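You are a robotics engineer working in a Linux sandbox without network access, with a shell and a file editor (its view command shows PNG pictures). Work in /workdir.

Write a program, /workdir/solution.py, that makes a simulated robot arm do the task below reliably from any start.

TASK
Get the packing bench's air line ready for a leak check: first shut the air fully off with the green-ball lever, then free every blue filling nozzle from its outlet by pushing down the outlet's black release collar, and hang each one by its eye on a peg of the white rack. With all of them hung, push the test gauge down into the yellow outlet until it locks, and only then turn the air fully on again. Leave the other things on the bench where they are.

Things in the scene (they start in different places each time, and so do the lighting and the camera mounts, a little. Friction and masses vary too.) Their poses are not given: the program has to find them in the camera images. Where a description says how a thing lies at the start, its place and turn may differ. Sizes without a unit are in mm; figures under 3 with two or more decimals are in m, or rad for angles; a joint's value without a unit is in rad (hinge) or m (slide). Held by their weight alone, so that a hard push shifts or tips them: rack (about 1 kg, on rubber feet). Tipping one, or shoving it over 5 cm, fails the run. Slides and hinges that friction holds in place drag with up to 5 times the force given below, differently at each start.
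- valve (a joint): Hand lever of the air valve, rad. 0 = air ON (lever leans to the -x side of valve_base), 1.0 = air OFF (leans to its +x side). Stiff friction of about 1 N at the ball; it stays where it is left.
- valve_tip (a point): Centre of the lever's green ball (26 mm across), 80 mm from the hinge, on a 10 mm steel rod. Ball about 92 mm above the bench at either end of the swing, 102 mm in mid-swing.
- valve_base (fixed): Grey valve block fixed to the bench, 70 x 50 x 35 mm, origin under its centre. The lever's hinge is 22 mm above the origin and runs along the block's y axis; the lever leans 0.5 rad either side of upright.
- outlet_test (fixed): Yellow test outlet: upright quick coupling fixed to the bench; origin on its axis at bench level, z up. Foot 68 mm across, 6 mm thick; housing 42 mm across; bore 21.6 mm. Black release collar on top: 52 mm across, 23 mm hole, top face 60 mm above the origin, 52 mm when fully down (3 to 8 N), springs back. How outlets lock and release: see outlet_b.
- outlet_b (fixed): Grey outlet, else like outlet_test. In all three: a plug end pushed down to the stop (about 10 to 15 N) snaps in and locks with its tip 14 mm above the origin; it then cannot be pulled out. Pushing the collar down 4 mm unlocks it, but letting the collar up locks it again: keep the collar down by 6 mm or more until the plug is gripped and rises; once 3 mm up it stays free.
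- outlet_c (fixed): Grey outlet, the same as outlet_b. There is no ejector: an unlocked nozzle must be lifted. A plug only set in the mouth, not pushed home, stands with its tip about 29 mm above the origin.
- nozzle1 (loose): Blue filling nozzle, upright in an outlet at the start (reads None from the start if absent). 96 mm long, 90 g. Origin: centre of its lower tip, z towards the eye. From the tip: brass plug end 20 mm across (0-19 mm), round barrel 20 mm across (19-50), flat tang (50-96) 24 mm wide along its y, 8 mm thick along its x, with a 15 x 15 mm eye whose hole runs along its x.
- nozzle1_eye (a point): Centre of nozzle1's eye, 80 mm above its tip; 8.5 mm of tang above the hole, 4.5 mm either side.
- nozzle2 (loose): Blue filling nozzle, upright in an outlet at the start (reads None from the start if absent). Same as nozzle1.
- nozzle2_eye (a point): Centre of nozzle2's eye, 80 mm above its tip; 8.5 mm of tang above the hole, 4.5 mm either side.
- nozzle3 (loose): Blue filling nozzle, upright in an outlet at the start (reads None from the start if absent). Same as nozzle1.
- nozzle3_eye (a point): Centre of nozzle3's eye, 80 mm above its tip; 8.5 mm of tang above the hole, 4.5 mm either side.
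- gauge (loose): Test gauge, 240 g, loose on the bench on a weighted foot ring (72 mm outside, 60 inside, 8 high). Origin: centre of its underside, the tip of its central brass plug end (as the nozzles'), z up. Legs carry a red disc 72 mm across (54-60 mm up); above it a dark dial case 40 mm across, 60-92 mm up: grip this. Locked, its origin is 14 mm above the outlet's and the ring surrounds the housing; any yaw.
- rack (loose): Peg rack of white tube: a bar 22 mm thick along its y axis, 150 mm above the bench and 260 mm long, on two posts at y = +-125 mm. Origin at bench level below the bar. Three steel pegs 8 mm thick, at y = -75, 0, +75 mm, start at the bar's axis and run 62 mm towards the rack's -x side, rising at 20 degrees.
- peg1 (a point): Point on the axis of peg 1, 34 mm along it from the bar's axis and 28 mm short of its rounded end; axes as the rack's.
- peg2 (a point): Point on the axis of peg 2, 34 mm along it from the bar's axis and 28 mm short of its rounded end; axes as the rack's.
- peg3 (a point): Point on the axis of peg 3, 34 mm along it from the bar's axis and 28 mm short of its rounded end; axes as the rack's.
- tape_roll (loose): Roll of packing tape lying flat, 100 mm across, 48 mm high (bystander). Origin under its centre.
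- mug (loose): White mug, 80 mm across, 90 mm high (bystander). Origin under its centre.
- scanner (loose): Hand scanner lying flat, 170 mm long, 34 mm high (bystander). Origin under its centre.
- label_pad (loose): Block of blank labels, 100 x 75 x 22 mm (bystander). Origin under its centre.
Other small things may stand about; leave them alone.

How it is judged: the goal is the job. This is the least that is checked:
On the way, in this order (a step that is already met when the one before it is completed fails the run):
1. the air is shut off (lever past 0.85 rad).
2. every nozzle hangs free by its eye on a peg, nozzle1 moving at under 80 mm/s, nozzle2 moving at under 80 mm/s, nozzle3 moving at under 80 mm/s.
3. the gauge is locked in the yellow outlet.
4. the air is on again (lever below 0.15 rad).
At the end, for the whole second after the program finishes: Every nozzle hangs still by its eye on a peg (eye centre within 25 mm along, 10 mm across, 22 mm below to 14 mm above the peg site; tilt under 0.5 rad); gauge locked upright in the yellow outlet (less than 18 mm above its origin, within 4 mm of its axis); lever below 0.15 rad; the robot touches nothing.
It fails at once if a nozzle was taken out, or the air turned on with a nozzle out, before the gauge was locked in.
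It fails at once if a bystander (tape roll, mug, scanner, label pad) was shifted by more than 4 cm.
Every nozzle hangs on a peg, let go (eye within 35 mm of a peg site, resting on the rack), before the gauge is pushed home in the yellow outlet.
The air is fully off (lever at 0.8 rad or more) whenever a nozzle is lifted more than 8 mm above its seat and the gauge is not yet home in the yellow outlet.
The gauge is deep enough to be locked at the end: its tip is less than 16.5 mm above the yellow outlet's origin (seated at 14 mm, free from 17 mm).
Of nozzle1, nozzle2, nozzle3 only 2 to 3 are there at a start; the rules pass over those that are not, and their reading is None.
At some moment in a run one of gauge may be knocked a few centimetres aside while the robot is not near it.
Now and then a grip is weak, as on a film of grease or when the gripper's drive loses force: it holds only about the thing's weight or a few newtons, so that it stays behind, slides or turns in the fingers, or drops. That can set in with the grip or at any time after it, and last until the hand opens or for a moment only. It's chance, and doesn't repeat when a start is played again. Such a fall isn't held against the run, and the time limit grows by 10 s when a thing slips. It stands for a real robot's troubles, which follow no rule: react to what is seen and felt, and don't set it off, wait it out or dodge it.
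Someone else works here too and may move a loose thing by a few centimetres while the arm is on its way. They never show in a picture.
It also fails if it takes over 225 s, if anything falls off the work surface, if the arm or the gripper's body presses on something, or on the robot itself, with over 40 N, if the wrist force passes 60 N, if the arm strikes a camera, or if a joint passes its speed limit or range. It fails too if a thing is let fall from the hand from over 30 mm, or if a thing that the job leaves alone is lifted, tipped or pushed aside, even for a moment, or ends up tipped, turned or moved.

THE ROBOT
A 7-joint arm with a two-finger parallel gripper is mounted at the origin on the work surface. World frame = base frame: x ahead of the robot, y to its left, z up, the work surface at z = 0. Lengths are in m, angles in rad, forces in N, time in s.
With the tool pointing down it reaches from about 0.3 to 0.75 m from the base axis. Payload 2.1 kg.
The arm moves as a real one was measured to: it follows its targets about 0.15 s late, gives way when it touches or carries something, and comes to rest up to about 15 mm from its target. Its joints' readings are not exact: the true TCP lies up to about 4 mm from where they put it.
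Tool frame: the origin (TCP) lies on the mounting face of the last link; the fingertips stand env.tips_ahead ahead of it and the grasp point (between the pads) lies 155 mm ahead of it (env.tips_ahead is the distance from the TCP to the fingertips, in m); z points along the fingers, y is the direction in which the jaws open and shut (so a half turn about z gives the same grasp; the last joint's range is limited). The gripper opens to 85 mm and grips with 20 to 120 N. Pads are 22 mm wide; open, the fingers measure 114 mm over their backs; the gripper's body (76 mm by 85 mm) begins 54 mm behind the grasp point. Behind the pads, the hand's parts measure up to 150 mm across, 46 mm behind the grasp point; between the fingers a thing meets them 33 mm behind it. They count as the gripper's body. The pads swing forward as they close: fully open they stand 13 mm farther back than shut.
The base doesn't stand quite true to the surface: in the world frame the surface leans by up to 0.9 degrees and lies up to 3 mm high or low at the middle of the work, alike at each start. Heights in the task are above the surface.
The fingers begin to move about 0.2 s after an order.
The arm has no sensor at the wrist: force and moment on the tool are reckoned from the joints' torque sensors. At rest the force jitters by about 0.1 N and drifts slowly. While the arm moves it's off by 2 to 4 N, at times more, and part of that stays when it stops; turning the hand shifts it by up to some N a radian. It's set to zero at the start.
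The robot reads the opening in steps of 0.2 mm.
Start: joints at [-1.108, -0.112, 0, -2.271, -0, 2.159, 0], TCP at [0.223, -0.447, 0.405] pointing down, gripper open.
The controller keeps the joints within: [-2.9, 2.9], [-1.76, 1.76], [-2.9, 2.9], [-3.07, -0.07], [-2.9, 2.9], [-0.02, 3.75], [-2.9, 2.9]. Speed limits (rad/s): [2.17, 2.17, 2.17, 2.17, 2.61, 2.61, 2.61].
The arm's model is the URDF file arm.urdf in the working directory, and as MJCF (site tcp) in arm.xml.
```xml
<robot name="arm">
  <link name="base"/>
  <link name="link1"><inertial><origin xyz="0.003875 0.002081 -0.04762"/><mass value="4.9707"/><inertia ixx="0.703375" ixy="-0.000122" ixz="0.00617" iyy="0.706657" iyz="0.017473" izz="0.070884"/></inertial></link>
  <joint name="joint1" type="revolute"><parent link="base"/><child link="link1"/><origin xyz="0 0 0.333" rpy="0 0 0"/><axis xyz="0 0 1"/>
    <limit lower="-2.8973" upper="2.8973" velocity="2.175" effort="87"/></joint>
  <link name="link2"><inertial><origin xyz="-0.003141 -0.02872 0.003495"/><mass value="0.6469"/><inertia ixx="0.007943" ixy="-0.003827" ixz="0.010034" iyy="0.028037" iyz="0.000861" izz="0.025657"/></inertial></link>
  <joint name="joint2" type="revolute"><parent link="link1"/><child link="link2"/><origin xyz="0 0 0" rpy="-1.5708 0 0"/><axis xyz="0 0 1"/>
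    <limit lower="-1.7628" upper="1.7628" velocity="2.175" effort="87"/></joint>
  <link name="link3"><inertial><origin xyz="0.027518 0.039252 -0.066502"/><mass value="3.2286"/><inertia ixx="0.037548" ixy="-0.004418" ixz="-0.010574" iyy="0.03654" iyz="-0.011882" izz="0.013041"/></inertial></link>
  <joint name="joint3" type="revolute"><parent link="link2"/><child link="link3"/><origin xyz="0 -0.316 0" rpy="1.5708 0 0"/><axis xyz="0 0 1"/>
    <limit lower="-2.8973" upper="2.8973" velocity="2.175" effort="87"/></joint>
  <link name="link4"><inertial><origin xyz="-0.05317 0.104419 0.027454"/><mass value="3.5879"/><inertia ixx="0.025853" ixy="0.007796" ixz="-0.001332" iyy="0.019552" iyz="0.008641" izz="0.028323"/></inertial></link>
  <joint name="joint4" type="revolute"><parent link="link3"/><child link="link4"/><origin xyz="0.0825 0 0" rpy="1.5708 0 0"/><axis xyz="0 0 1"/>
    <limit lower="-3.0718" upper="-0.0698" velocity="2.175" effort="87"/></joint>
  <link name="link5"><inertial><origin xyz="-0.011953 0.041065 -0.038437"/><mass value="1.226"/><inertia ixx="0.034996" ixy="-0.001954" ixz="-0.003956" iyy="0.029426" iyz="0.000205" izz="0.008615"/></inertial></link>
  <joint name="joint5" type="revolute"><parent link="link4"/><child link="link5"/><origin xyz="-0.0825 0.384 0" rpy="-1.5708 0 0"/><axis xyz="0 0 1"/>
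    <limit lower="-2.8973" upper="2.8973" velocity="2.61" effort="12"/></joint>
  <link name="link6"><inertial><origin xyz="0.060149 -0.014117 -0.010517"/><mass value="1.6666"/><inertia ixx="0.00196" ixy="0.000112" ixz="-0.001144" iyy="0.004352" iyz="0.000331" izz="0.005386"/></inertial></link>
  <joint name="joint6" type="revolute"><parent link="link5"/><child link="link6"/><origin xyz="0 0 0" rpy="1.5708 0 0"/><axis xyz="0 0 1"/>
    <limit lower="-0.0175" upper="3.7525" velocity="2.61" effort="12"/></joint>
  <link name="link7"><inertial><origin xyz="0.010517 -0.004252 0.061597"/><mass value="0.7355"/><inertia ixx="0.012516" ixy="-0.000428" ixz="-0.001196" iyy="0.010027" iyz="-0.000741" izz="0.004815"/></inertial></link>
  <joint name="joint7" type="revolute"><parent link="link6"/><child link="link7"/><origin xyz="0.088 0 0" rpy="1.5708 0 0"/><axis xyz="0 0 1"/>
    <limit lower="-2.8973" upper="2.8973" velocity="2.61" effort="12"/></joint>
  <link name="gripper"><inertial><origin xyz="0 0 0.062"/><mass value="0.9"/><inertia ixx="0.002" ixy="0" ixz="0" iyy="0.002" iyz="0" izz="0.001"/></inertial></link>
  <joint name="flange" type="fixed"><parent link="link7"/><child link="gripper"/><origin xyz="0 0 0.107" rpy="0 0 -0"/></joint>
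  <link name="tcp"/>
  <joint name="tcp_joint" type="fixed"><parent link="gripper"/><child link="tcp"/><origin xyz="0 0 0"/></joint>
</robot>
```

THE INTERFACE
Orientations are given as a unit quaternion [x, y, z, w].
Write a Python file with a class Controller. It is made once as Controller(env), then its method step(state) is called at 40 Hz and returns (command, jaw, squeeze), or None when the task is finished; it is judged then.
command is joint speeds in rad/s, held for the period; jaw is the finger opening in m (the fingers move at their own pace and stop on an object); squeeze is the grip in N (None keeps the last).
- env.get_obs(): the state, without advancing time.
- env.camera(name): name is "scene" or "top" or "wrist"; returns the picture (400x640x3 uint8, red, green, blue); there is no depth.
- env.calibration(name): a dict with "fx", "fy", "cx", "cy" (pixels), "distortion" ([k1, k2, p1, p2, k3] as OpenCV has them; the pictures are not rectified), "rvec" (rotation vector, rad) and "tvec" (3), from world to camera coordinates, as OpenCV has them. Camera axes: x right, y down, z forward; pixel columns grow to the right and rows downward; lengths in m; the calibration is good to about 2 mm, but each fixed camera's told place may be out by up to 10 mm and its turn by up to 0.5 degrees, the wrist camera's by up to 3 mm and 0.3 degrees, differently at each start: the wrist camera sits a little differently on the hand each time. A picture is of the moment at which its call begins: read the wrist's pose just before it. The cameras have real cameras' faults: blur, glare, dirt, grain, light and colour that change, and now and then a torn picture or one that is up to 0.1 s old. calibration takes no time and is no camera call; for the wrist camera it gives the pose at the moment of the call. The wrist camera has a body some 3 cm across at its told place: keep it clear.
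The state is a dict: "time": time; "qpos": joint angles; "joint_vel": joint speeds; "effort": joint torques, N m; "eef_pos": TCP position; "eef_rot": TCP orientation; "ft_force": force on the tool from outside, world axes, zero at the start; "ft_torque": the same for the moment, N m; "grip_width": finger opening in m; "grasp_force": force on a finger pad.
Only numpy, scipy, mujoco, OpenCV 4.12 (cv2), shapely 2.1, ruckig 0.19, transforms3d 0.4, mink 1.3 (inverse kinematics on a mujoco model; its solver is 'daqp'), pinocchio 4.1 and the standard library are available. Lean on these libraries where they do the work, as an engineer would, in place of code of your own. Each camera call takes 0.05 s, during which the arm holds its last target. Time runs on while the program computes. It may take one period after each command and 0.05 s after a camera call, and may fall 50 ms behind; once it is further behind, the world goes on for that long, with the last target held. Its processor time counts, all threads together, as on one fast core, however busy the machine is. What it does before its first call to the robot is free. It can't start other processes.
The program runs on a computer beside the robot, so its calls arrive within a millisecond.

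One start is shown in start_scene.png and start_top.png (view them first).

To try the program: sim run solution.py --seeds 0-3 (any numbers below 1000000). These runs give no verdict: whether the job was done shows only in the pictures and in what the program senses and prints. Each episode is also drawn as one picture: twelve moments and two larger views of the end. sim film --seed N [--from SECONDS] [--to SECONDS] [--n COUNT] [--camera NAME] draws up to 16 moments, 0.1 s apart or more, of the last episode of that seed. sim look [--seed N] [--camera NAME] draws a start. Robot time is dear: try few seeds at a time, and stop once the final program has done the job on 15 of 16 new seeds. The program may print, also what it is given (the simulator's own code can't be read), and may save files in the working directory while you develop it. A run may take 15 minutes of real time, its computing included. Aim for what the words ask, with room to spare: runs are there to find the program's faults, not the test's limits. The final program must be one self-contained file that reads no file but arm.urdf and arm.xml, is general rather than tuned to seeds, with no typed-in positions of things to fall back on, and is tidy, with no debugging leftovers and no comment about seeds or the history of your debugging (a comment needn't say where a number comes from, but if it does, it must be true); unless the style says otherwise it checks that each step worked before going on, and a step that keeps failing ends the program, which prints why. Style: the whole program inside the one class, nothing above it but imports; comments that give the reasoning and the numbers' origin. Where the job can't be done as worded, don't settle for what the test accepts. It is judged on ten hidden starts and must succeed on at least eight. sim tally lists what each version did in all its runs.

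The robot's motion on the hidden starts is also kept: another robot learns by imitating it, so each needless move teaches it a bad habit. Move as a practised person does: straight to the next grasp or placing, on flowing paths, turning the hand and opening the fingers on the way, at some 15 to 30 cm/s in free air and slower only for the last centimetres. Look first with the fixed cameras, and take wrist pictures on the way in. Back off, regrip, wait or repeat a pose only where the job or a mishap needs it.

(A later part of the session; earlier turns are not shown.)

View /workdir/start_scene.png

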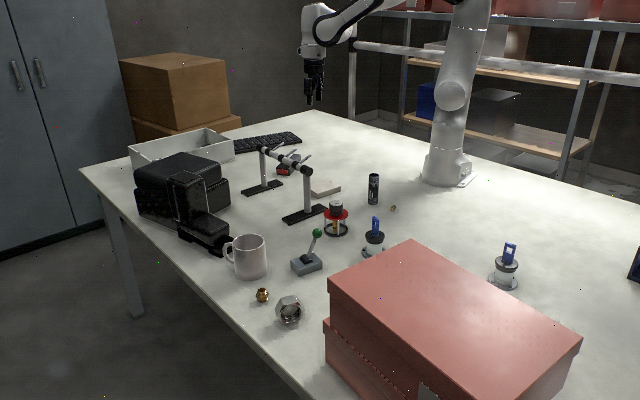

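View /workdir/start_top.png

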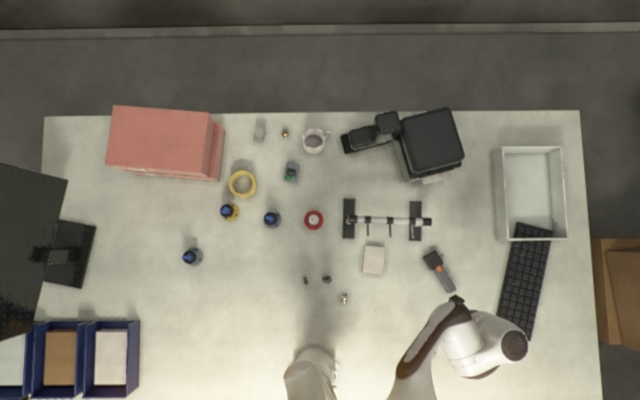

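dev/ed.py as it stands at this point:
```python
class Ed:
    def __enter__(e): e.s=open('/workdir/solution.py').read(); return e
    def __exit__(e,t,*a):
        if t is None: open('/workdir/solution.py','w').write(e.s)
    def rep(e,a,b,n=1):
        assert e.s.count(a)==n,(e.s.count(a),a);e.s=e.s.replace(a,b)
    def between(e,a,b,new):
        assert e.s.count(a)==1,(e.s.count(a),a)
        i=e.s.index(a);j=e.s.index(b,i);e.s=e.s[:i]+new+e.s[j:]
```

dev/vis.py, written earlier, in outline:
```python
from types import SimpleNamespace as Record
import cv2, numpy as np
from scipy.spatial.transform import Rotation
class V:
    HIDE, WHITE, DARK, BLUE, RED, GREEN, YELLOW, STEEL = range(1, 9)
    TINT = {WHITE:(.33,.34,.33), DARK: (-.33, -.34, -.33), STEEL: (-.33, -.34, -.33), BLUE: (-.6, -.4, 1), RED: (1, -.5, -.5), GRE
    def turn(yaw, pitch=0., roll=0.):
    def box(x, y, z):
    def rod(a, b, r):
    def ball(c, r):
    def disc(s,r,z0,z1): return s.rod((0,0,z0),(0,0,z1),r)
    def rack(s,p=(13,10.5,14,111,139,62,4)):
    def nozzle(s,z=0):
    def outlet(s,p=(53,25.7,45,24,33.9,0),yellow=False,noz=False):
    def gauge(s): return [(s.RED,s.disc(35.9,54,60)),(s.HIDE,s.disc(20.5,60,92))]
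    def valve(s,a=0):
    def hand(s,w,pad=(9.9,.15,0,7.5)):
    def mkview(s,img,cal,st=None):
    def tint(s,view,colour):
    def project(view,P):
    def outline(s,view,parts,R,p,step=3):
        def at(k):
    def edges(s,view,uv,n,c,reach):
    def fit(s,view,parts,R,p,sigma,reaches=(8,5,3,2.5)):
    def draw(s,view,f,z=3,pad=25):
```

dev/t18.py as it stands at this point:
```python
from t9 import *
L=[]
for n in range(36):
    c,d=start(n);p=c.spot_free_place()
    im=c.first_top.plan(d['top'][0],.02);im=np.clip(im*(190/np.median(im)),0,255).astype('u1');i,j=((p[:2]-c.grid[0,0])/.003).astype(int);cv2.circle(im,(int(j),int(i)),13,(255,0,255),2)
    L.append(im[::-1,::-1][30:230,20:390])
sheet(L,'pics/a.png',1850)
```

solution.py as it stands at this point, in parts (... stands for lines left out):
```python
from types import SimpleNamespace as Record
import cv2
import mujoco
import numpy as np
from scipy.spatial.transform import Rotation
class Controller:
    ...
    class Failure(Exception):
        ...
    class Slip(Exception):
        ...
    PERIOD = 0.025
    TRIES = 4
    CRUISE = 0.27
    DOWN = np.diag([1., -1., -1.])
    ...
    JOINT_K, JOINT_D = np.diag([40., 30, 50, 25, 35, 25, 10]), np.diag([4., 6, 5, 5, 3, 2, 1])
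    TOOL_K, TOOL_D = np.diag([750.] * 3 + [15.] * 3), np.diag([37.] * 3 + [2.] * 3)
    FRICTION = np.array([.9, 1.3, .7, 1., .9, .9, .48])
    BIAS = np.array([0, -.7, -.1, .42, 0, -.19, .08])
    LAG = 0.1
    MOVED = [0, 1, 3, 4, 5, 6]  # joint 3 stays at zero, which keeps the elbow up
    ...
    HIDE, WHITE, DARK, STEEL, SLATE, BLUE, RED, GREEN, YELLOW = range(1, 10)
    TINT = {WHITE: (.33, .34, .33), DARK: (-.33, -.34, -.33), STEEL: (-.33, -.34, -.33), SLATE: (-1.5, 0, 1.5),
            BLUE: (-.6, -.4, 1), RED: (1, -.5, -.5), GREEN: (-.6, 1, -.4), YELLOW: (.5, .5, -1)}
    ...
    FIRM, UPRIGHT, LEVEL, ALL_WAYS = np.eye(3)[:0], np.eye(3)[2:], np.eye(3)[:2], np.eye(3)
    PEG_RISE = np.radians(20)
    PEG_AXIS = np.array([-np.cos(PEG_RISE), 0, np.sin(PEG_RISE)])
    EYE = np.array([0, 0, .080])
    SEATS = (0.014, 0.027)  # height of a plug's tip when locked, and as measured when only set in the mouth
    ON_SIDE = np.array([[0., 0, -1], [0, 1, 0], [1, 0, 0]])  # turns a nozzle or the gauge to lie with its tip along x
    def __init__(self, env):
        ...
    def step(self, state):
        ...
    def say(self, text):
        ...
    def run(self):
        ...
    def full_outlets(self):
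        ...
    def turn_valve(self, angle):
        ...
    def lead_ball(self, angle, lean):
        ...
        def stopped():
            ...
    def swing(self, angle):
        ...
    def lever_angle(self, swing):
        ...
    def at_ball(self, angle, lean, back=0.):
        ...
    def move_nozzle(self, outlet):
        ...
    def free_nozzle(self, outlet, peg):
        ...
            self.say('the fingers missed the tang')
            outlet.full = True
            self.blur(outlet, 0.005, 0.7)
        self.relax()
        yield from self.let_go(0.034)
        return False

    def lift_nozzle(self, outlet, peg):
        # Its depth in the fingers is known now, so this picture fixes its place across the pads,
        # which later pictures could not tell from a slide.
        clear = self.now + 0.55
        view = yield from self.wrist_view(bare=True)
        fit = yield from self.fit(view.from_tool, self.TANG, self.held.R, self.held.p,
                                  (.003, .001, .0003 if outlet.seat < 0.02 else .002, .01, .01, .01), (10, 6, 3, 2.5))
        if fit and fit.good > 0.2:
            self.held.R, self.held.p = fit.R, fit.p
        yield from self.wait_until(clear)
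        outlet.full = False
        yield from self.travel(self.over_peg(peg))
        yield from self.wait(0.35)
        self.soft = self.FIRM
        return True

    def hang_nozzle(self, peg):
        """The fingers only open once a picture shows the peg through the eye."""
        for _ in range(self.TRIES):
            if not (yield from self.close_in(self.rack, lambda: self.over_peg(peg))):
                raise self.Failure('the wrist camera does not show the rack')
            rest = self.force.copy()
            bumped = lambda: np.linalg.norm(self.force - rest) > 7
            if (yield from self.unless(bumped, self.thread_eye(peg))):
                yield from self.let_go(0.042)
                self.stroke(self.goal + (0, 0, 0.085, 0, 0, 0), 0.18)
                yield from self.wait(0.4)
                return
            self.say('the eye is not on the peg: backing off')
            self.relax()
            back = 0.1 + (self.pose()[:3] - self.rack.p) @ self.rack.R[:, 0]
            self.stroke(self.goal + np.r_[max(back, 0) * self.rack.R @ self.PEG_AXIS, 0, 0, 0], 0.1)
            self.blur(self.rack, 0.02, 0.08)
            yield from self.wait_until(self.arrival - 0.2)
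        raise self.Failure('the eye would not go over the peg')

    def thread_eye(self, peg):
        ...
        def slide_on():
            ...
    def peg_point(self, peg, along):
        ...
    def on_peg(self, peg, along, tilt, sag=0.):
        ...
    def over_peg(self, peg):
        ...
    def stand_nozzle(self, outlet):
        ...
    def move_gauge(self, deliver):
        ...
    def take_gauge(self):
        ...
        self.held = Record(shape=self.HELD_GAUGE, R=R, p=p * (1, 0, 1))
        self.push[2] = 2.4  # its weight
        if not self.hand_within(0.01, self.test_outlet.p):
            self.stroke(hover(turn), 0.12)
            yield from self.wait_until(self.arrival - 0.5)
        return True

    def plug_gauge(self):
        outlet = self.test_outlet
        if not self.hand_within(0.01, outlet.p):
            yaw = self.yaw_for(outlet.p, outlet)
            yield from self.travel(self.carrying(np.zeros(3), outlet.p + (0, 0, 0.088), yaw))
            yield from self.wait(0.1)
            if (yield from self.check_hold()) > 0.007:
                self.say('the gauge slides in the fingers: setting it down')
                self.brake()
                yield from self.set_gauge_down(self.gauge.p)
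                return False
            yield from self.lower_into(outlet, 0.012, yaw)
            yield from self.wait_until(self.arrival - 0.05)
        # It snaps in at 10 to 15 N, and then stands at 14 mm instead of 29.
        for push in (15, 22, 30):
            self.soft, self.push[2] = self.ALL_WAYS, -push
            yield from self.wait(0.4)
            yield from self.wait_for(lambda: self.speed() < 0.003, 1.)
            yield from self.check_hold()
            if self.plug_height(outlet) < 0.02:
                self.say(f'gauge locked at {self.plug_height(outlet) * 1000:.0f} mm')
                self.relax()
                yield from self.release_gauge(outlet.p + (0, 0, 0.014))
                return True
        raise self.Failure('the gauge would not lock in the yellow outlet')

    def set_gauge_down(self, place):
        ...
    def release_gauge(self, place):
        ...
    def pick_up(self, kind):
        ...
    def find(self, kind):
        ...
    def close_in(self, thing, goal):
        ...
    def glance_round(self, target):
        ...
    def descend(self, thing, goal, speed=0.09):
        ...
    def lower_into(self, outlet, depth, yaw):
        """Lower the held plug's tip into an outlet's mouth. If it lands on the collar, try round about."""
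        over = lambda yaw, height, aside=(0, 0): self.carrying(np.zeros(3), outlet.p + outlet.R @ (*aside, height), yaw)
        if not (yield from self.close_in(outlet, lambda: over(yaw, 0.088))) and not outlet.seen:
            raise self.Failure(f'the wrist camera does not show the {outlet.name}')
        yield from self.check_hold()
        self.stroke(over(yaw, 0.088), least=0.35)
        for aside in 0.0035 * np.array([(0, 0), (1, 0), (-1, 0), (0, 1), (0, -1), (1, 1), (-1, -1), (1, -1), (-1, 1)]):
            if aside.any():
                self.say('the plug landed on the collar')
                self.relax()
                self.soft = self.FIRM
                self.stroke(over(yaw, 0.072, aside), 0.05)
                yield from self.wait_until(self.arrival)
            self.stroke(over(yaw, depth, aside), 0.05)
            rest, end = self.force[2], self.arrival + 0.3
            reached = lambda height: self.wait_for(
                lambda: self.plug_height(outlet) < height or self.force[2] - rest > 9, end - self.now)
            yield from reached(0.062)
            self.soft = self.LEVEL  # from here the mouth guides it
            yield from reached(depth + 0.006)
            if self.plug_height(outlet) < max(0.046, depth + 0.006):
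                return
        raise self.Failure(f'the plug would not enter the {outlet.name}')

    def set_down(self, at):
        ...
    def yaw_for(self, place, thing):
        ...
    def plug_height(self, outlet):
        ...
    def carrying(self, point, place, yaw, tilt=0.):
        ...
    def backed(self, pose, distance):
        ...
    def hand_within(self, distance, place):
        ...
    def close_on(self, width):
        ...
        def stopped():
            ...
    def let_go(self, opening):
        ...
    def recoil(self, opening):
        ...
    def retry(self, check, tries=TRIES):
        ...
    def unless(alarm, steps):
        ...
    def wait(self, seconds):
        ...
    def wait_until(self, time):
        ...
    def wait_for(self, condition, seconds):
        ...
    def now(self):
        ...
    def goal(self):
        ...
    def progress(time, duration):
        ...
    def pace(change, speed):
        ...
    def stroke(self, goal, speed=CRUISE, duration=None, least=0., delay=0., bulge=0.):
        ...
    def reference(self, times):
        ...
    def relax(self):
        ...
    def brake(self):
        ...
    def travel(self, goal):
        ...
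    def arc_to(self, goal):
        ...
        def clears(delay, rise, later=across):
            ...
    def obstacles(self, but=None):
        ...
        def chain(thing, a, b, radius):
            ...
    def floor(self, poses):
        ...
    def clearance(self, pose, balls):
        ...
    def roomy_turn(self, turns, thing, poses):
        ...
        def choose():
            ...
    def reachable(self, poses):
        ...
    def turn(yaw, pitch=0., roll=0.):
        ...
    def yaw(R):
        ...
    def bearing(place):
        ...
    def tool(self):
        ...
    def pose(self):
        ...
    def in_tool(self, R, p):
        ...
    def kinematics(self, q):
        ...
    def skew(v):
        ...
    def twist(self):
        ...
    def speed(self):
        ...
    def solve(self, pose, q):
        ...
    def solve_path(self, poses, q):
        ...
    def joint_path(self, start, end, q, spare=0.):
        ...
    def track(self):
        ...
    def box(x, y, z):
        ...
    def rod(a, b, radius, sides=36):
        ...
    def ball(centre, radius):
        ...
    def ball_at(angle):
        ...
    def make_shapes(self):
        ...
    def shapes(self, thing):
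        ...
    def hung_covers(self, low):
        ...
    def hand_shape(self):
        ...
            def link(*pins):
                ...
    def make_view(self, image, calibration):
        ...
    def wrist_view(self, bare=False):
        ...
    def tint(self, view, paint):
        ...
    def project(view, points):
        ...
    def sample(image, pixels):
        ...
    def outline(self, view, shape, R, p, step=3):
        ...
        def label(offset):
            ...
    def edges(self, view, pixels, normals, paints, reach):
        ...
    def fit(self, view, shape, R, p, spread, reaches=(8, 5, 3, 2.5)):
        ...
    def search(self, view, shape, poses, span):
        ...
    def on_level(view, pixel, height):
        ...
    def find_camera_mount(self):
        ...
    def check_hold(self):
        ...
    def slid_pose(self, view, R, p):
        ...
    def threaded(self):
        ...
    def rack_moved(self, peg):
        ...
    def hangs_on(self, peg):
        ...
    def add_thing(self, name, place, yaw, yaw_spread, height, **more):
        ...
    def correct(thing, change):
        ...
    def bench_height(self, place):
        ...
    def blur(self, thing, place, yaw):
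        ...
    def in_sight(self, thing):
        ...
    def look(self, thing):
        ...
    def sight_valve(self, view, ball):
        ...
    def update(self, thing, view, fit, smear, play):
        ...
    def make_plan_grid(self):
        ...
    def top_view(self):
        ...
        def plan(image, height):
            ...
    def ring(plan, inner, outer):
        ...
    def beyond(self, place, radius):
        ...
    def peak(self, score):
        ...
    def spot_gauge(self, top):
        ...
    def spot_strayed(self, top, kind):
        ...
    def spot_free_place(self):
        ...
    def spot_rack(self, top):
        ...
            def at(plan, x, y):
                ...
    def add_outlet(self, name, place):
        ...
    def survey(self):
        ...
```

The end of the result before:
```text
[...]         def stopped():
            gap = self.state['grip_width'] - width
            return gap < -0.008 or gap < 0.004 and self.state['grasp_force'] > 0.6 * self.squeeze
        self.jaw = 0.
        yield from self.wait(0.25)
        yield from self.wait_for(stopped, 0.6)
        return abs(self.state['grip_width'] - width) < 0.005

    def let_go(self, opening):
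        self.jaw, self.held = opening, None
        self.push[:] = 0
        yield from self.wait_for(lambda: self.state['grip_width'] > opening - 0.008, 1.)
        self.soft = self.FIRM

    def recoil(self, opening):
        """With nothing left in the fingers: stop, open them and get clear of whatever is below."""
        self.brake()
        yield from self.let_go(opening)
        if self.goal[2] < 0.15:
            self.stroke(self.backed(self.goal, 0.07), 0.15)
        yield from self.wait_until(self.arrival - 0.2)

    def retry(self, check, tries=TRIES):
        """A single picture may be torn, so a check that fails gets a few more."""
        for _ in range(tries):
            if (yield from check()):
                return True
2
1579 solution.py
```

```bash
cd /workdir && python3 - <<'EOF'
import sys;sys.path.insert(0,'dev')
from ed import Ed
with Ed() as e:
    e.rep("over = lambda yaw, height, aside=(0, 0):","over = lambda height, aside=(0, 0):")
    e.s=e.s.replace("over(yaw, ","over(")
    e.rep('''        """The fingers only open once a picture shows the peg through the eye."""''','''        """Thread the eye onto the peg and let go, but only once a picture shows the peg through the eye."""''')
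    e.rep("""    def lift_nozzle(self, outlet, peg):
""",'''    def lift_nozzle(self, outlet, peg):
        """While the nozzle rises: see how it is held, then blend into the way to the peg."""
''')
    e.rep("""    def plug_gauge(self):
""",'''    def plug_gauge(self):
        """Push the held gauge home in the yellow outlet; false if it had to be set down for a better grip."""
''')
EOF
awk 'length>120 {print FILENAME": "FNR": "length}' solution.py; sed -n 700,1010p solution.py
```

```bash
cd /workdir && sim run solution.py --seeds 100-103 | tee -a data/final.txt
```

```text
solution.py: 756: 123
solution.py: 761: 122
solution.py: 790: 123
solution.py: 910: 123
solution.py: 1030: 125
solution.py: 1095: 122
solution.py: 1375: 128
solution.py: 1405: 121
solution.py: 1455: 121
solution.py: 1463: 141
solution.py: 1562: 122
        duration = duration or max(self.pace(change, speed), least)
        self.strokes.append(Record(start=self.now + delay, duration=duration, change=change, bulge=bulge))
        self.arrival = max(self.arrival, self.now + delay + duration)

    def reference(self, times):
        poses = np.tile(self.base, (len(times), 1))
        for stroke in self.strokes:
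            done = self.progress(times - stroke.start, stroke.duration)
            poses += done[:, None] * stroke.change
            poses[:, 2] += 4 * stroke.bulge * done * (1 - done)
        return poses

    def relax(self):
        """Stop where the hand is, and stop pushing."""
        self.base, self.strokes, self.arrival = self.pose(), [], self.now
        self.push[:] = self.integral[:] = 0

    def brake(self):
        """Give up the strokes under way for the second half of one that is now at its top speed."""
        before, now = self.reference(self.now - np.array([0.01, 0]))
        change = (now - before) / 0.01 * 0.3
        self.base, self.strokes, self.arrival = now - change / 2, [], self.now
        self.stroke(now + change / 2, duration=0.6, delay=-0.3)

    def travel(self, goal):
        """Set off for a pose. Where a slanted hand would wind the wrist up on the way, it goes upright."""
        if not self.joint_path(self.goal, goal, self.solved, 0.04):
            for x, y, z, yaw, _, _ in (self.goal, goal):
                self.arc_to(np.array([x, y, max(z, 0.2), yaw, 0, 0]))
                yield from self.wait_until(self.arrival - 0.3)
        self.arc_to(goal)

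    def arc_to(self, goal):
        """Rise, cross and sink, overlapping the three as far as the things on the way allow."""
        start = self.goal
        joints = self.joint_path(start, goal, self.solved)
        if not joints:
            raise self.Failure('the next pose is out of the arm\'s reach')
        # A slanted hand can take more turning of the joints than its own turn suggests.
        least = np.abs(np.diff(joints, axis=0)).max() * (len(joints) - 1) / 1.5
        least += min(least, 0.6)
        length = np.linalg.norm(goal[:2] - start[:2])
        if length < 0.012:
            self.stroke(goal, 0.15, least=least)
            return
        share = np.linspace(0, 1, 50)
        floor = self.floor(start + share[:, None] * (goal - start))
        top = max(floor.max() + 0.008, start[2], goal[2] + 0.025)
        floor[np.minimum(share, 1 - share) * length < 0.003] = -1  # the ends are left and reached upright
        across = max(self.pace((goal - start) * (1, 1, 0, 1, 1, 1), self.CRUISE), least)
        rise = self.pace(np.r_[top - start[2], 0, 0, 0], 0.17)
        sink = max(self.pace(np.r_[top - goal[2], 0, 0, 0], 0.14), 0.9)
        ticks = np.linspace(0, across, 200)
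        times = np.interp(share, self.progress(ticks, across), ticks)

        def clears(delay, rise, later=across):
            height = self.reference(self.now + delay + times)[:, 2] + (top - start[2]) * self.progress(delay + times, rise)
            return np.all(height - (top - goal[2]) * self.progress(times - later, sink) >= floor)
        # Set off as soon, climb as gently and sink as early as clears the floor.
        delay = next((d for d in np.arange(0, 3, 0.05) if clears(d, rise)), 3)
        rise = next((r for r in np.linspace(max(rise, delay + across / 2), rise, 6) if clears(delay, r)), rise)
        later = next((t for t in np.arange(max(across - sink + 0.45, 0), across, 0.05) if clears(delay, rise, t)), across)
        self.stroke(np.r_[start[:2], top, start[3:]], duration=rise)
        self.stroke(np.r_[goal[:2], top, goal[3:]], duration=across, delay=delay)
        self.stroke(goal, duration=sink, delay=delay + later)

    def obstacles(self, but=None):
        """Balls (x, y, z, radius) that cover the things the survey locates."""
        def chain(thing, a, b, radius):
            count = 2 + int(np.linalg.norm(np.subtract(a, b)) / radius)
            return np.c_[thing.p + np.linspace(a, b, count) @ thing.R.T, np.full(count, radius)]
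        rack, block = self.rack, -self.swing(self.lever.angle)
        balls = [chain(rack, (0, -.13, .15), (0, .13, .15), .014)]
        balls += [chain(rack, (0, y, 0), (0, y, .15), .012) for y in (-.125, .125)]
        balls += [chain(rack, (0, y, .15), (0, y, .15) + .058 * self.PEG_AXIS, .005) for y in (-.075, 0, .075)]
        balls += [chain(rack, (-.03, y, .08), (-.03, y, .165), .014) for y in self.hung]
        balls += [chain(o, (0, 0, 0), (0, 0, .04), .028) for o in self.outlets if o is not but]
        balls += [chain(o, (0, 0, .06), (0, 0, o.seat + .086), .013) for o in self.full_outlets() if o is not but]
        if but is not self.lever:
            balls += [chain(self.lever, (0, 0, 0), block, .013), chain(self.lever, block, block, .042)]
        wanted = but is self.gauge or getattr(but, 'kind', None) is self.FALLEN_GAUGE
        if not wanted and not (self.held and self.held.shape is self.HELD_GAUGE):
            balls.append(chain(self.gauge, (0, 0, .03), (0, 0, .075), .026))
        return np.vstack(balls)

    def floor(self, poses):
        """Lowest safe fingertip height at each pose's place and turn."""
        balls = self.obstacles()
        # Parts of the hand in the tool frame, with their reach sideways and down: the fingers,
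        # the knuckles, the camera, the wrist and the load.
        parts = [(self.tip, .055, 0), ((0, 0, .075), .09, .058), ((-.076, -.01, .031), .04, .03), ((0, 0, -.06), .08, .07)]
        if self.held:
            parts.append((self.held.p, .055, .036 * abs(self.held.R[0, 2])))
        turns, need = Rotation.from_euler('ZYX', poses[:, 3:]), []
        for centre, reach, below in parts:
            offset = turns.apply(self.DOWN @ (centre - self.tip))
            gap = np.linalg.norm((poses[:, :2] + offset[:, :2])[:, None] - balls[:, :2], axis=2) - balls[:, 3]
            # Things the survey does not locate, like the mug, are taken to be up to 100 mm high.
            under = np.where(gap < reach, balls[:, 2] + balls[:, 3], 0).max(1).clip(0.1)
            need.append(under + below - offset[:, 2])
        return np.max(need, axis=0) + 0.016

    def clearance(self, pose, balls):
        """Least distance from the hand, taken as boxes, to the balls."""
        half = self.jaw * 500
        boxes = np.array([[(-12, -half - 12, 130), (12, half + 12, 173)],  # pads
                          [(-20, -half - 32, 100), (20, half + 32, 136)],  # finger links
                          [(-20, -66 - half / 5, 45), (20, 66 + half / 5, 100)],  # knuckles
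                          [(-38, -43, 0), (38, 43, 101)],  # body
                          [(-93, -27, 0), (-38, 7, 48)],  # camera
                          [(-55, -55, -150), (55, 55, 0)]]) / 1000  # wrist
        local = (balls[:, :3] - pose[:3]) @ self.turn(*pose[3:]) @ self.DOWN + self.tip
        outside = np.maximum(boxes[:, 0] - local[:, None], local[:, None] - boxes[:, 1])
        distance = np.linalg.norm(outside.clip(0), axis=2) + outside.max(2).clip(None, 0)
        return (distance - balls[:, 3:]).min()

    def roomy_turn(self, turns, thing, poses):
        """A function that gives the first of the hand's turns with 14 mm of room at all poses, else the roomiest.

        As pictures move the things, it keeps to its choice while 8 mm are left.
        """
        chosen = None

        def choose():
            nonlocal chosen
            balls = self.obstacles(but=thing)
            room = lambda turn: min(self.clearance(pose, balls) for pose in poses(turn))
            if chosen is None or room(chosen) < 0.008:
                chosen, most = None, 0.
                for turn in turns:
                    if most < 0.014 and room(turn) > most and self.reachable(poses(turn)):
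                        chosen, most = turn, room(turn)
            if chosen is None:
                raise self.Failure(f'the hand has no room at the {thing.name}')
            return chosen
        return choose

    def reachable(self, poses):
        """Whether the arm can go from the first pose with its hand upright to that pose, and on to the last."""
        bearing = self.bearing(poses[0])
        usual = np.array([bearing, 0.2, 0, -2.3, 0, 2.5, bearing - poses[0][3]])
        path = self.joint_path(poses[0] * (1, 1, 1, 1, 0, 0), poses[0], usual, 0.1)
        return bool(path and self.joint_path(poses[0], poses[-1], path[-1], 0.05))

    # ---------------------------------------------------------------- following the path

    @staticmethod
    def turn(yaw, pitch=0., roll=0.):
        return Rotation.from_euler('ZYX', [yaw, pitch, roll]).as_matrix()

    @staticmethod
    def yaw(R):
        return np.arctan2(R[1, 0], R[0, 0])

    @staticmethod
    def bearing(place):
        return np.arctan2(place[1], place[0])

    def tool(self):
        return Rotation.from_quat(self.state['eef_rot']).as_matrix(), self.state['eef_pos']

    def pose(self):
        R, p = self.tool()
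        return np.r_[p + R @ self.tip, Rotation.from_matrix(R @ self.DOWN).as_euler('ZYX')]

    def in_tool(self, R, p):
        tool_R, tool_p = self.tool()
        return tool_R.T @ R, tool_R.T @ (p - tool_p)

    def kinematics(self, q):
        """Fingertip place, tool rotation, and the Jacobians of the fingertip and of the TCP."""
        self.data.qpos[:] = q
        mujoco.mj_kinematics(self.model, self.data)
        mujoco.mj_comPos(self.model, self.data)
        tcp = np.zeros((6, 7))
        mujoco.mj_jacSite(self.model, self.data, tcp[:3], tcp[3:], 0)
        R = self.data.site_xmat[0].reshape(3, 3).copy()
        arm = R @ self.tip
        return self.data.site_xpos[0] + arm, R, np.vstack([tcp[:3] - self.skew(arm) @ tcp[3:], tcp[3:]]), tcp

    @staticmethod
    def skew(v):
        return np.array([[0, -v[2], v[1]], [v[2], 0, -v[0]], [-v[1], v[0], 0]])

    def twist(self):
        return self.kinematics(self.state['qpos'])[2] @ self.state['joint_vel']

    def speed(self):
        return np.linalg.norm(self.state['eef_pos'] - self.last['eef_pos']) / max(self.now - self.last['time'], 1e-3)

    def solve(self, pose, q):
        """Inverse kinematics by Newton steps from a nearby q."""
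        goal, q = self.turn(*pose[3:]) @ self.DOWN, q.copy()
        for _ in range(10):
            p, R, J, _ = self.kinematics(q)
            error = np.r_[pose[:3] - p, cv2.Rodrigues(goal @ R.T)[0][:, 0]]
            J = J[:, self.MOVED]
            change = np.linalg.solve(J.T @ J + 1e-5 * np.eye(6), J.T @ error)
            q[self.MOVED] += change / max(1, np.abs(change).max() / 0.3)
            if np.abs(error).max() < 3e-4:
                break
        return q.clip(self.model.jnt_range[:, 0] + 0.06, self.model.jnt_range[:, 1] - 0.06)

    def solve_path(self, poses, q):
        path = [q]
        for pose in poses:
            path.append(self.solve(pose, path[-1]))
        return path[1:]

    def joint_path(self, start, end, q, spare=0.):
        """Joint angles along a straight move; None if they jump, or near a limit, a straight elbow or a straight wrist."""
        path = self.solve_path(np.linspace(start, end, 5 + int(np.abs(end - start).max() / 0.12)), q)
        low, high = self.model.jnt_range.T
        high = np.minimum(high, [3, 3, 3, -0.5, 3, 3.1, 3])
        margin = np.minimum(path - low, high - path).min()
        return path if margin > 0.065 + spare and np.abs(np.diff(path, axis=0)).max() < 0.8 else None

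    def track(self):
        """Joint speeds that place the arm's target where its springs give the torque needed.

        Left alone, friction stops the fingertips many mm short. So the target leads the path by
        what inertia, damping, friction and the wanted push take, plus feedback on the error. The
        gains were tuned on the fitted model. Along the soft directions there is no feedback,
        so that the hand yields to what it touches.
        """
        dt, q = self.PERIOD, self.state['qpos']
        for stroke in [s for s in self.strokes if s.start + s.duration < self.now - 0.2]:
            self.base = self.base + stroke.change
        self.strokes = [s for s in self.strokes if s.start + s.duration >= self.now - 0.2]
        times = self.now + np.r_[self.lead - dt * np.arange(3), -self.LAG, -self.LAG - dt]
        self.solved, before, earlier, due, was_due = self.solve_path(self.reference(times), self.solved)
        velocity = (self.solved - before) / dt
        _, _, J, tcp = self.kinematics(q)
        mujoco.mj_crb(self.model, self.data)
        inertia = np.zeros(7)
        mujoco.mj_mulM(self.model, self.data, inertia, (self.solved - 2 * before + earlier) / dt ** 2)
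        stiffness = self.JOINT_K + tcp.T @ self.TOOL_K @ tcp
        damping = self.JOINT_D + tcp.T @ self.TOOL_D @ tcp

        give = np.linalg.solve(stiffness, J[:3].T @ self.soft.T)
        firm = np.eye(7) - give @ np.linalg.solve(self.soft @ J[:3] @ give, self.soft @ J[:3])
        error = firm @ (due - q)
        rate = (due - was_due) / dt - (q - self.last['qpos']) / max(self.now - self.last['time'], dt)
        # Less than the whole friction is cancelled, so that the joints cannot hunt.
        urge = np.tanh((0.1 * velocity + error + 0.025 * firm @ rate) / 0.0008)
        self.anti_friction += 0.7 * (0.85 * self.FRICTION * urge - self.anti_friction)
        self.integral = np.clip(self.integral + 2 * dt * stiffness @ error, -self.FRICTION, self.FRICTION)
        self.push_now += np.clip(self.push - self.push_now, -40 * dt, 80 * dt)
        torque = (inertia + damping @ velocity + self.BIAS + self.anti_friction + self.integral
                  + J[:3].T @ self.push_now)
        target = self.solved + 0.4 * error + np.linalg.solve(stiffness, torque)
        command = (target - self.target) / dt
        command /= max(1, np.abs(command).max() / 1.9)
        self.target += command * dt
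        self.last, self.lead = self.state, 0.
        return command

    # ---------------------------------------------------------------- shapes

    @staticmethod
    def box(x, y, z):
        return np.array([(a, b, c) for a in x for b in y for c in z]) / 1000

    @staticmethod
    def rod(a, b, radius, sides=36):
        a, b = np.array(a, float), np.array(b, float)
        angle = np.linspace(0, 2 * np.pi, sides, endpoint=False)
        ring = radius * np.c_[np.cos(angle), np.sin(angle)] @ np.linalg.svd([b - a])[2][1:]
        return np.vstack([a + ring, b + ring]) / 1000

    @staticmethod
    def ball(centre, radius):
        k = np.arange(200) + 0.5
        z, angle = 1 - k / 100, k * np.pi * (3 - 5 ** 0.5)
        flat = np.sqrt(1 - z * z)
        return (centre + radius * np.c_[flat * np.cos(angle), flat * np.sin(angle), z]) / 1000

    @staticmethod
    def ball_at(angle):
        return np.array([80 * np.sin(angle - 0.5), 0, 22 + 80 * np.cos(angle - 0.5)])

    def make_shapes(self):
        """Each shape is a list of (paint, corners of a convex part).

        Sizes are the task's, trimmed to where the rounded edges appear in wrist pictures; the
        rack's sleeves, caps and feet and the collar's skirt were measured in such pictures.
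        """
        disc = lambda radius, low, high: self.rod((0, 0, low), (0, 0, high), radius)
        bar = lambda a, b, radius: self.rod((0, a, 150), (0, b, 150), radius)
        tang = lambda w, hole: [(self.BLUE, self.box((-3.8, 3.8), y, z)) for y, z in (
            ((-w, w), (50, 72.3)), ((-w, -hole), (50, 95.8)), ((hole, w), (50, 95.8)), ((-w, w), (87.7, 95.8)))]
        plug = np.vstack([disc(4, 1, 2), disc(9.6, 8.5, 13), disc(7, 18, 19)])
        self.NOZZLE = [(self.YELLOW, plug), (self.BLUE, disc(9.7, 19, 50))] + tang(11.5, 7.8)
        self.TANG = tang(11.7, 7.8)
        self.BALL = [(self.GREEN, self.ball(0, 12.4))]
        self.COLLAR = [(self.DARK, disc(23.7, 45.7, 54)), (self.DARK, disc(25.5, 54, 60))]
        self.YELLOW_FOOT = [(self.YELLOW, disc(33.3, 0, 6)), (self.YELLOW, disc(21, 6, 45))]
        self.GAUGE = [(self.RED, disc(35.6, 54, 60)), (self.HIDE, disc(20.5, 60, 92))]
        self.HELD_GAUGE = self.GAUGE + [(self.DARK, disc(35.5, 1.5, 7))]
        self.GAUGE_BULK = [(self.HIDE, disc(37, 0, 92))]
        # A fallen thing's origin is on the bench under its grip. From there: its plug's tip, and the
        # fingertips' height. The gauge's disc is in the way of a hand that leans over the tip.
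        self.FALLEN_NOZZLE = Record(name='nozzle', colour='blue', shape=self.NOZZLE, held=self.NOZZLE, width=0.02,
                                    tip=(.032, 0, .01), grip=0.004, rolls=(0, 45, 90, 135), other_leans=(0, -.35, -.7))
        on_side = [(self.RED, disc(35.6, 54, 60)), (self.DARK, disc(20, 60, 92)), (self.DARK, disc(35.8, 0, 8))]
        self.FALLEN_GAUGE = Record(name='gauge', colour='red', shape=on_side, held=self.HELD_GAUGE, width=0.039,
                                   tip=(.076, 0, .036), grip=0.028, rolls=(0,), other_leans=(0,))
        self.RACK, self.FEET = [], []
        for side in (-1, 1):
            self.FEET += [(self.DARK, self.box((-66, 0), (side * 103.2, side * 146.8), (1.4, 10))),
                          (self.HIDE, self.box((-3, 70), (side * 100, side * 150), (1.4, 11))),
```

```text
seed 100: ran (52.45 s, 0.1 s of it while the program computed)
  peaks (forces smoothed over 0.04 s; joint_speed as a share of its limit): {'wrist_N': 17.67, 'joint_speed': 0.51}; upsets: ['gauge knocked at 15.5 s']
  printed:
      0.1 s  3 nozzles seen
      6.4 s  air off, lever at 1.00 rad
     16.1 s  nozzle hung
     26.6 s  nozzle hung
     37.4 s  nozzle hung
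     45.3 s  gauge locked at 14 mm
     50.6 s  air on, lever at 0.00 rad
     51.1 s  done
seed 101: ran (50.83 s, 0.08 s of it while the program computed)
  peaks (forces smoothed over 0.04 s; joint_speed as a share of its limit): {'wrist_N': 18.93, 'joint_speed': 0.49}; upsets: ['gauge knocked at 25.8 s']
  printed:
      0.1 s  2 nozzles seen
      6.5 s  air off, lever at 0.98 rad
     17.6 s  nozzle hung
     23.9 s  the nozzle slipped
     34.8 s  nozzle hung
     43.2 s  gauge locked at 13 mm
     49.0 s  air on, lever at 0.00 rad
     49.5 s  done
seed 102: ran (1.67 s, 0.1 s of it while the program computed)
  peaks (forces smoothed over 0.04 s; joint_speed as a share of its limit): {'wrist_N': 0.06, 'joint_speed': 0.0}
  printed:
      0.1 s  3 nozzles seen
    Stopped at 0.4 s: the hand has no room at the lever
seed 103: ran (44.49 s, 0.09 s of it while the program computed)
  peaks (forces smoothed over 0.04 s; joint_speed as a share of its limit): {'wrist_N': 20.75, 'joint_speed': 0.57}; upsets: ['rack was moved 18 mm at 14.2 s', 'gauge knocked at 28.4 s']
  printed:
      0.1 s  2 nozzles seen
      6.3 s  air off, lever at 1.00 rad
     17.6 s  nozzle hung
     30.0 s  nozzle hung
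     37.8 s  gauge locked at 15 mm
     42.6 s  air on, lever at 0.01 rad
     43.2 s  done
seed 100 drawn, picture: /workdir/pics/film_65_100.png
seed 101 drawn, picture: /workdir/pics/film_65_101.png
seed 102 drawn, picture: /workdir/pics/film_65_102.png
seed 103 drawn, picture: /workdir/pics/film_65_103.png
4 run
```

View /workdir/pics/film_65_102.png

```bash
cd /workdir && cat > dev/ends.py <<'E'
import sys,cv2,glob,os,numpy as np
sys.path.insert(0,'dev');from vis import sheet
L=[]
for s in sys.argv[1:]:
    f=max(glob.glob('pics/film_*_%s.png'%s),key=os.path.getmtime);im=cv2.imread(f)[...,::-1]
    a=cv2.resize(im[450:675,900:1200][40:190,50:290],None,fx=2.4,fy=2.4,interpolation=cv2.INTER_CUBIC)
    b=cv2.resize(im[675:,600:][130:330,130:450],None,fx=1.8,fy=1.8,interpolation=cv2.INTER_CUBIC)
    w=cv2.resize(im[675:,:600],(480,360))
    r=np.hstack([a,b,w]).astype('f4');r=np.clip(r*185/np.percentile(b,70),0,255).astype('u1').copy();cv2.putText(r,s,(5,28),0,1,(255,0,255),2);L.append(r)
sheet(L,'pics/a.png',1632)
E
python3 dev/ends.py 100 101 103; cat dev/probe.py
```

View /workdir/pics/a.png

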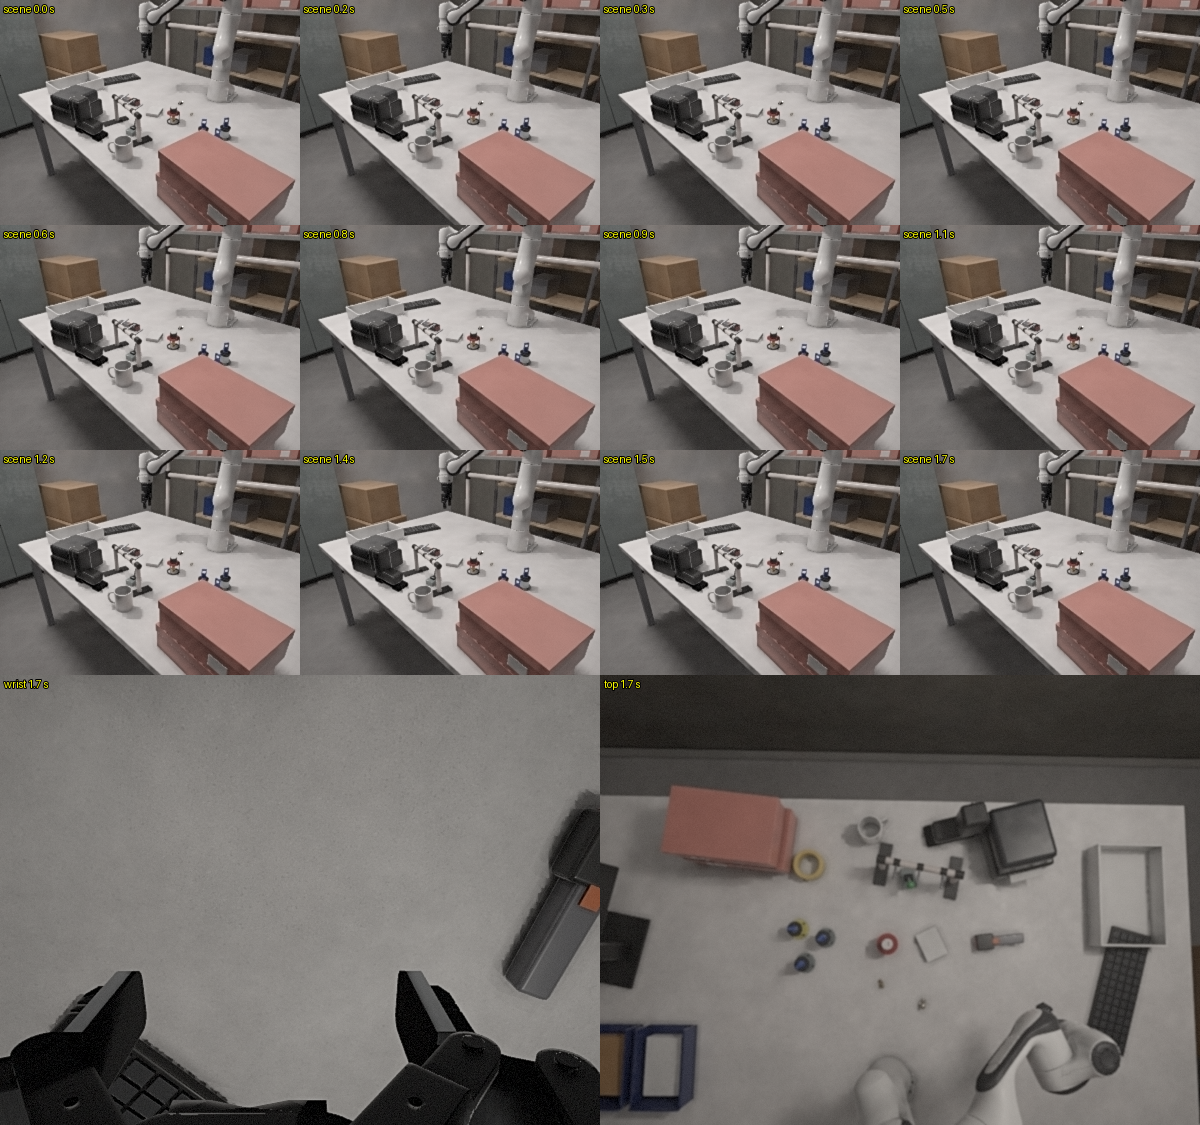

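```text
import numpy as np, pickle, os, glob
class Controller:
    def __init__(s, env):
        s.env=env
    def step(s, st):
        e=s.env
        d={'st':st,'tips':e.tips_ahead}
        for n in ('top','scene','wrist'):
            d[n]=[e.camera(n) for _ in range(3)]; d[n+'_cal']=e.calibration(n)
        k=len(glob.glob('data/p_*.pkl'))
        pickle.dump(d,open('data/p_%d_%d.pkl'%(k,os.getpid()),'wb'))
        print(k,os.getpid())
        return None
```

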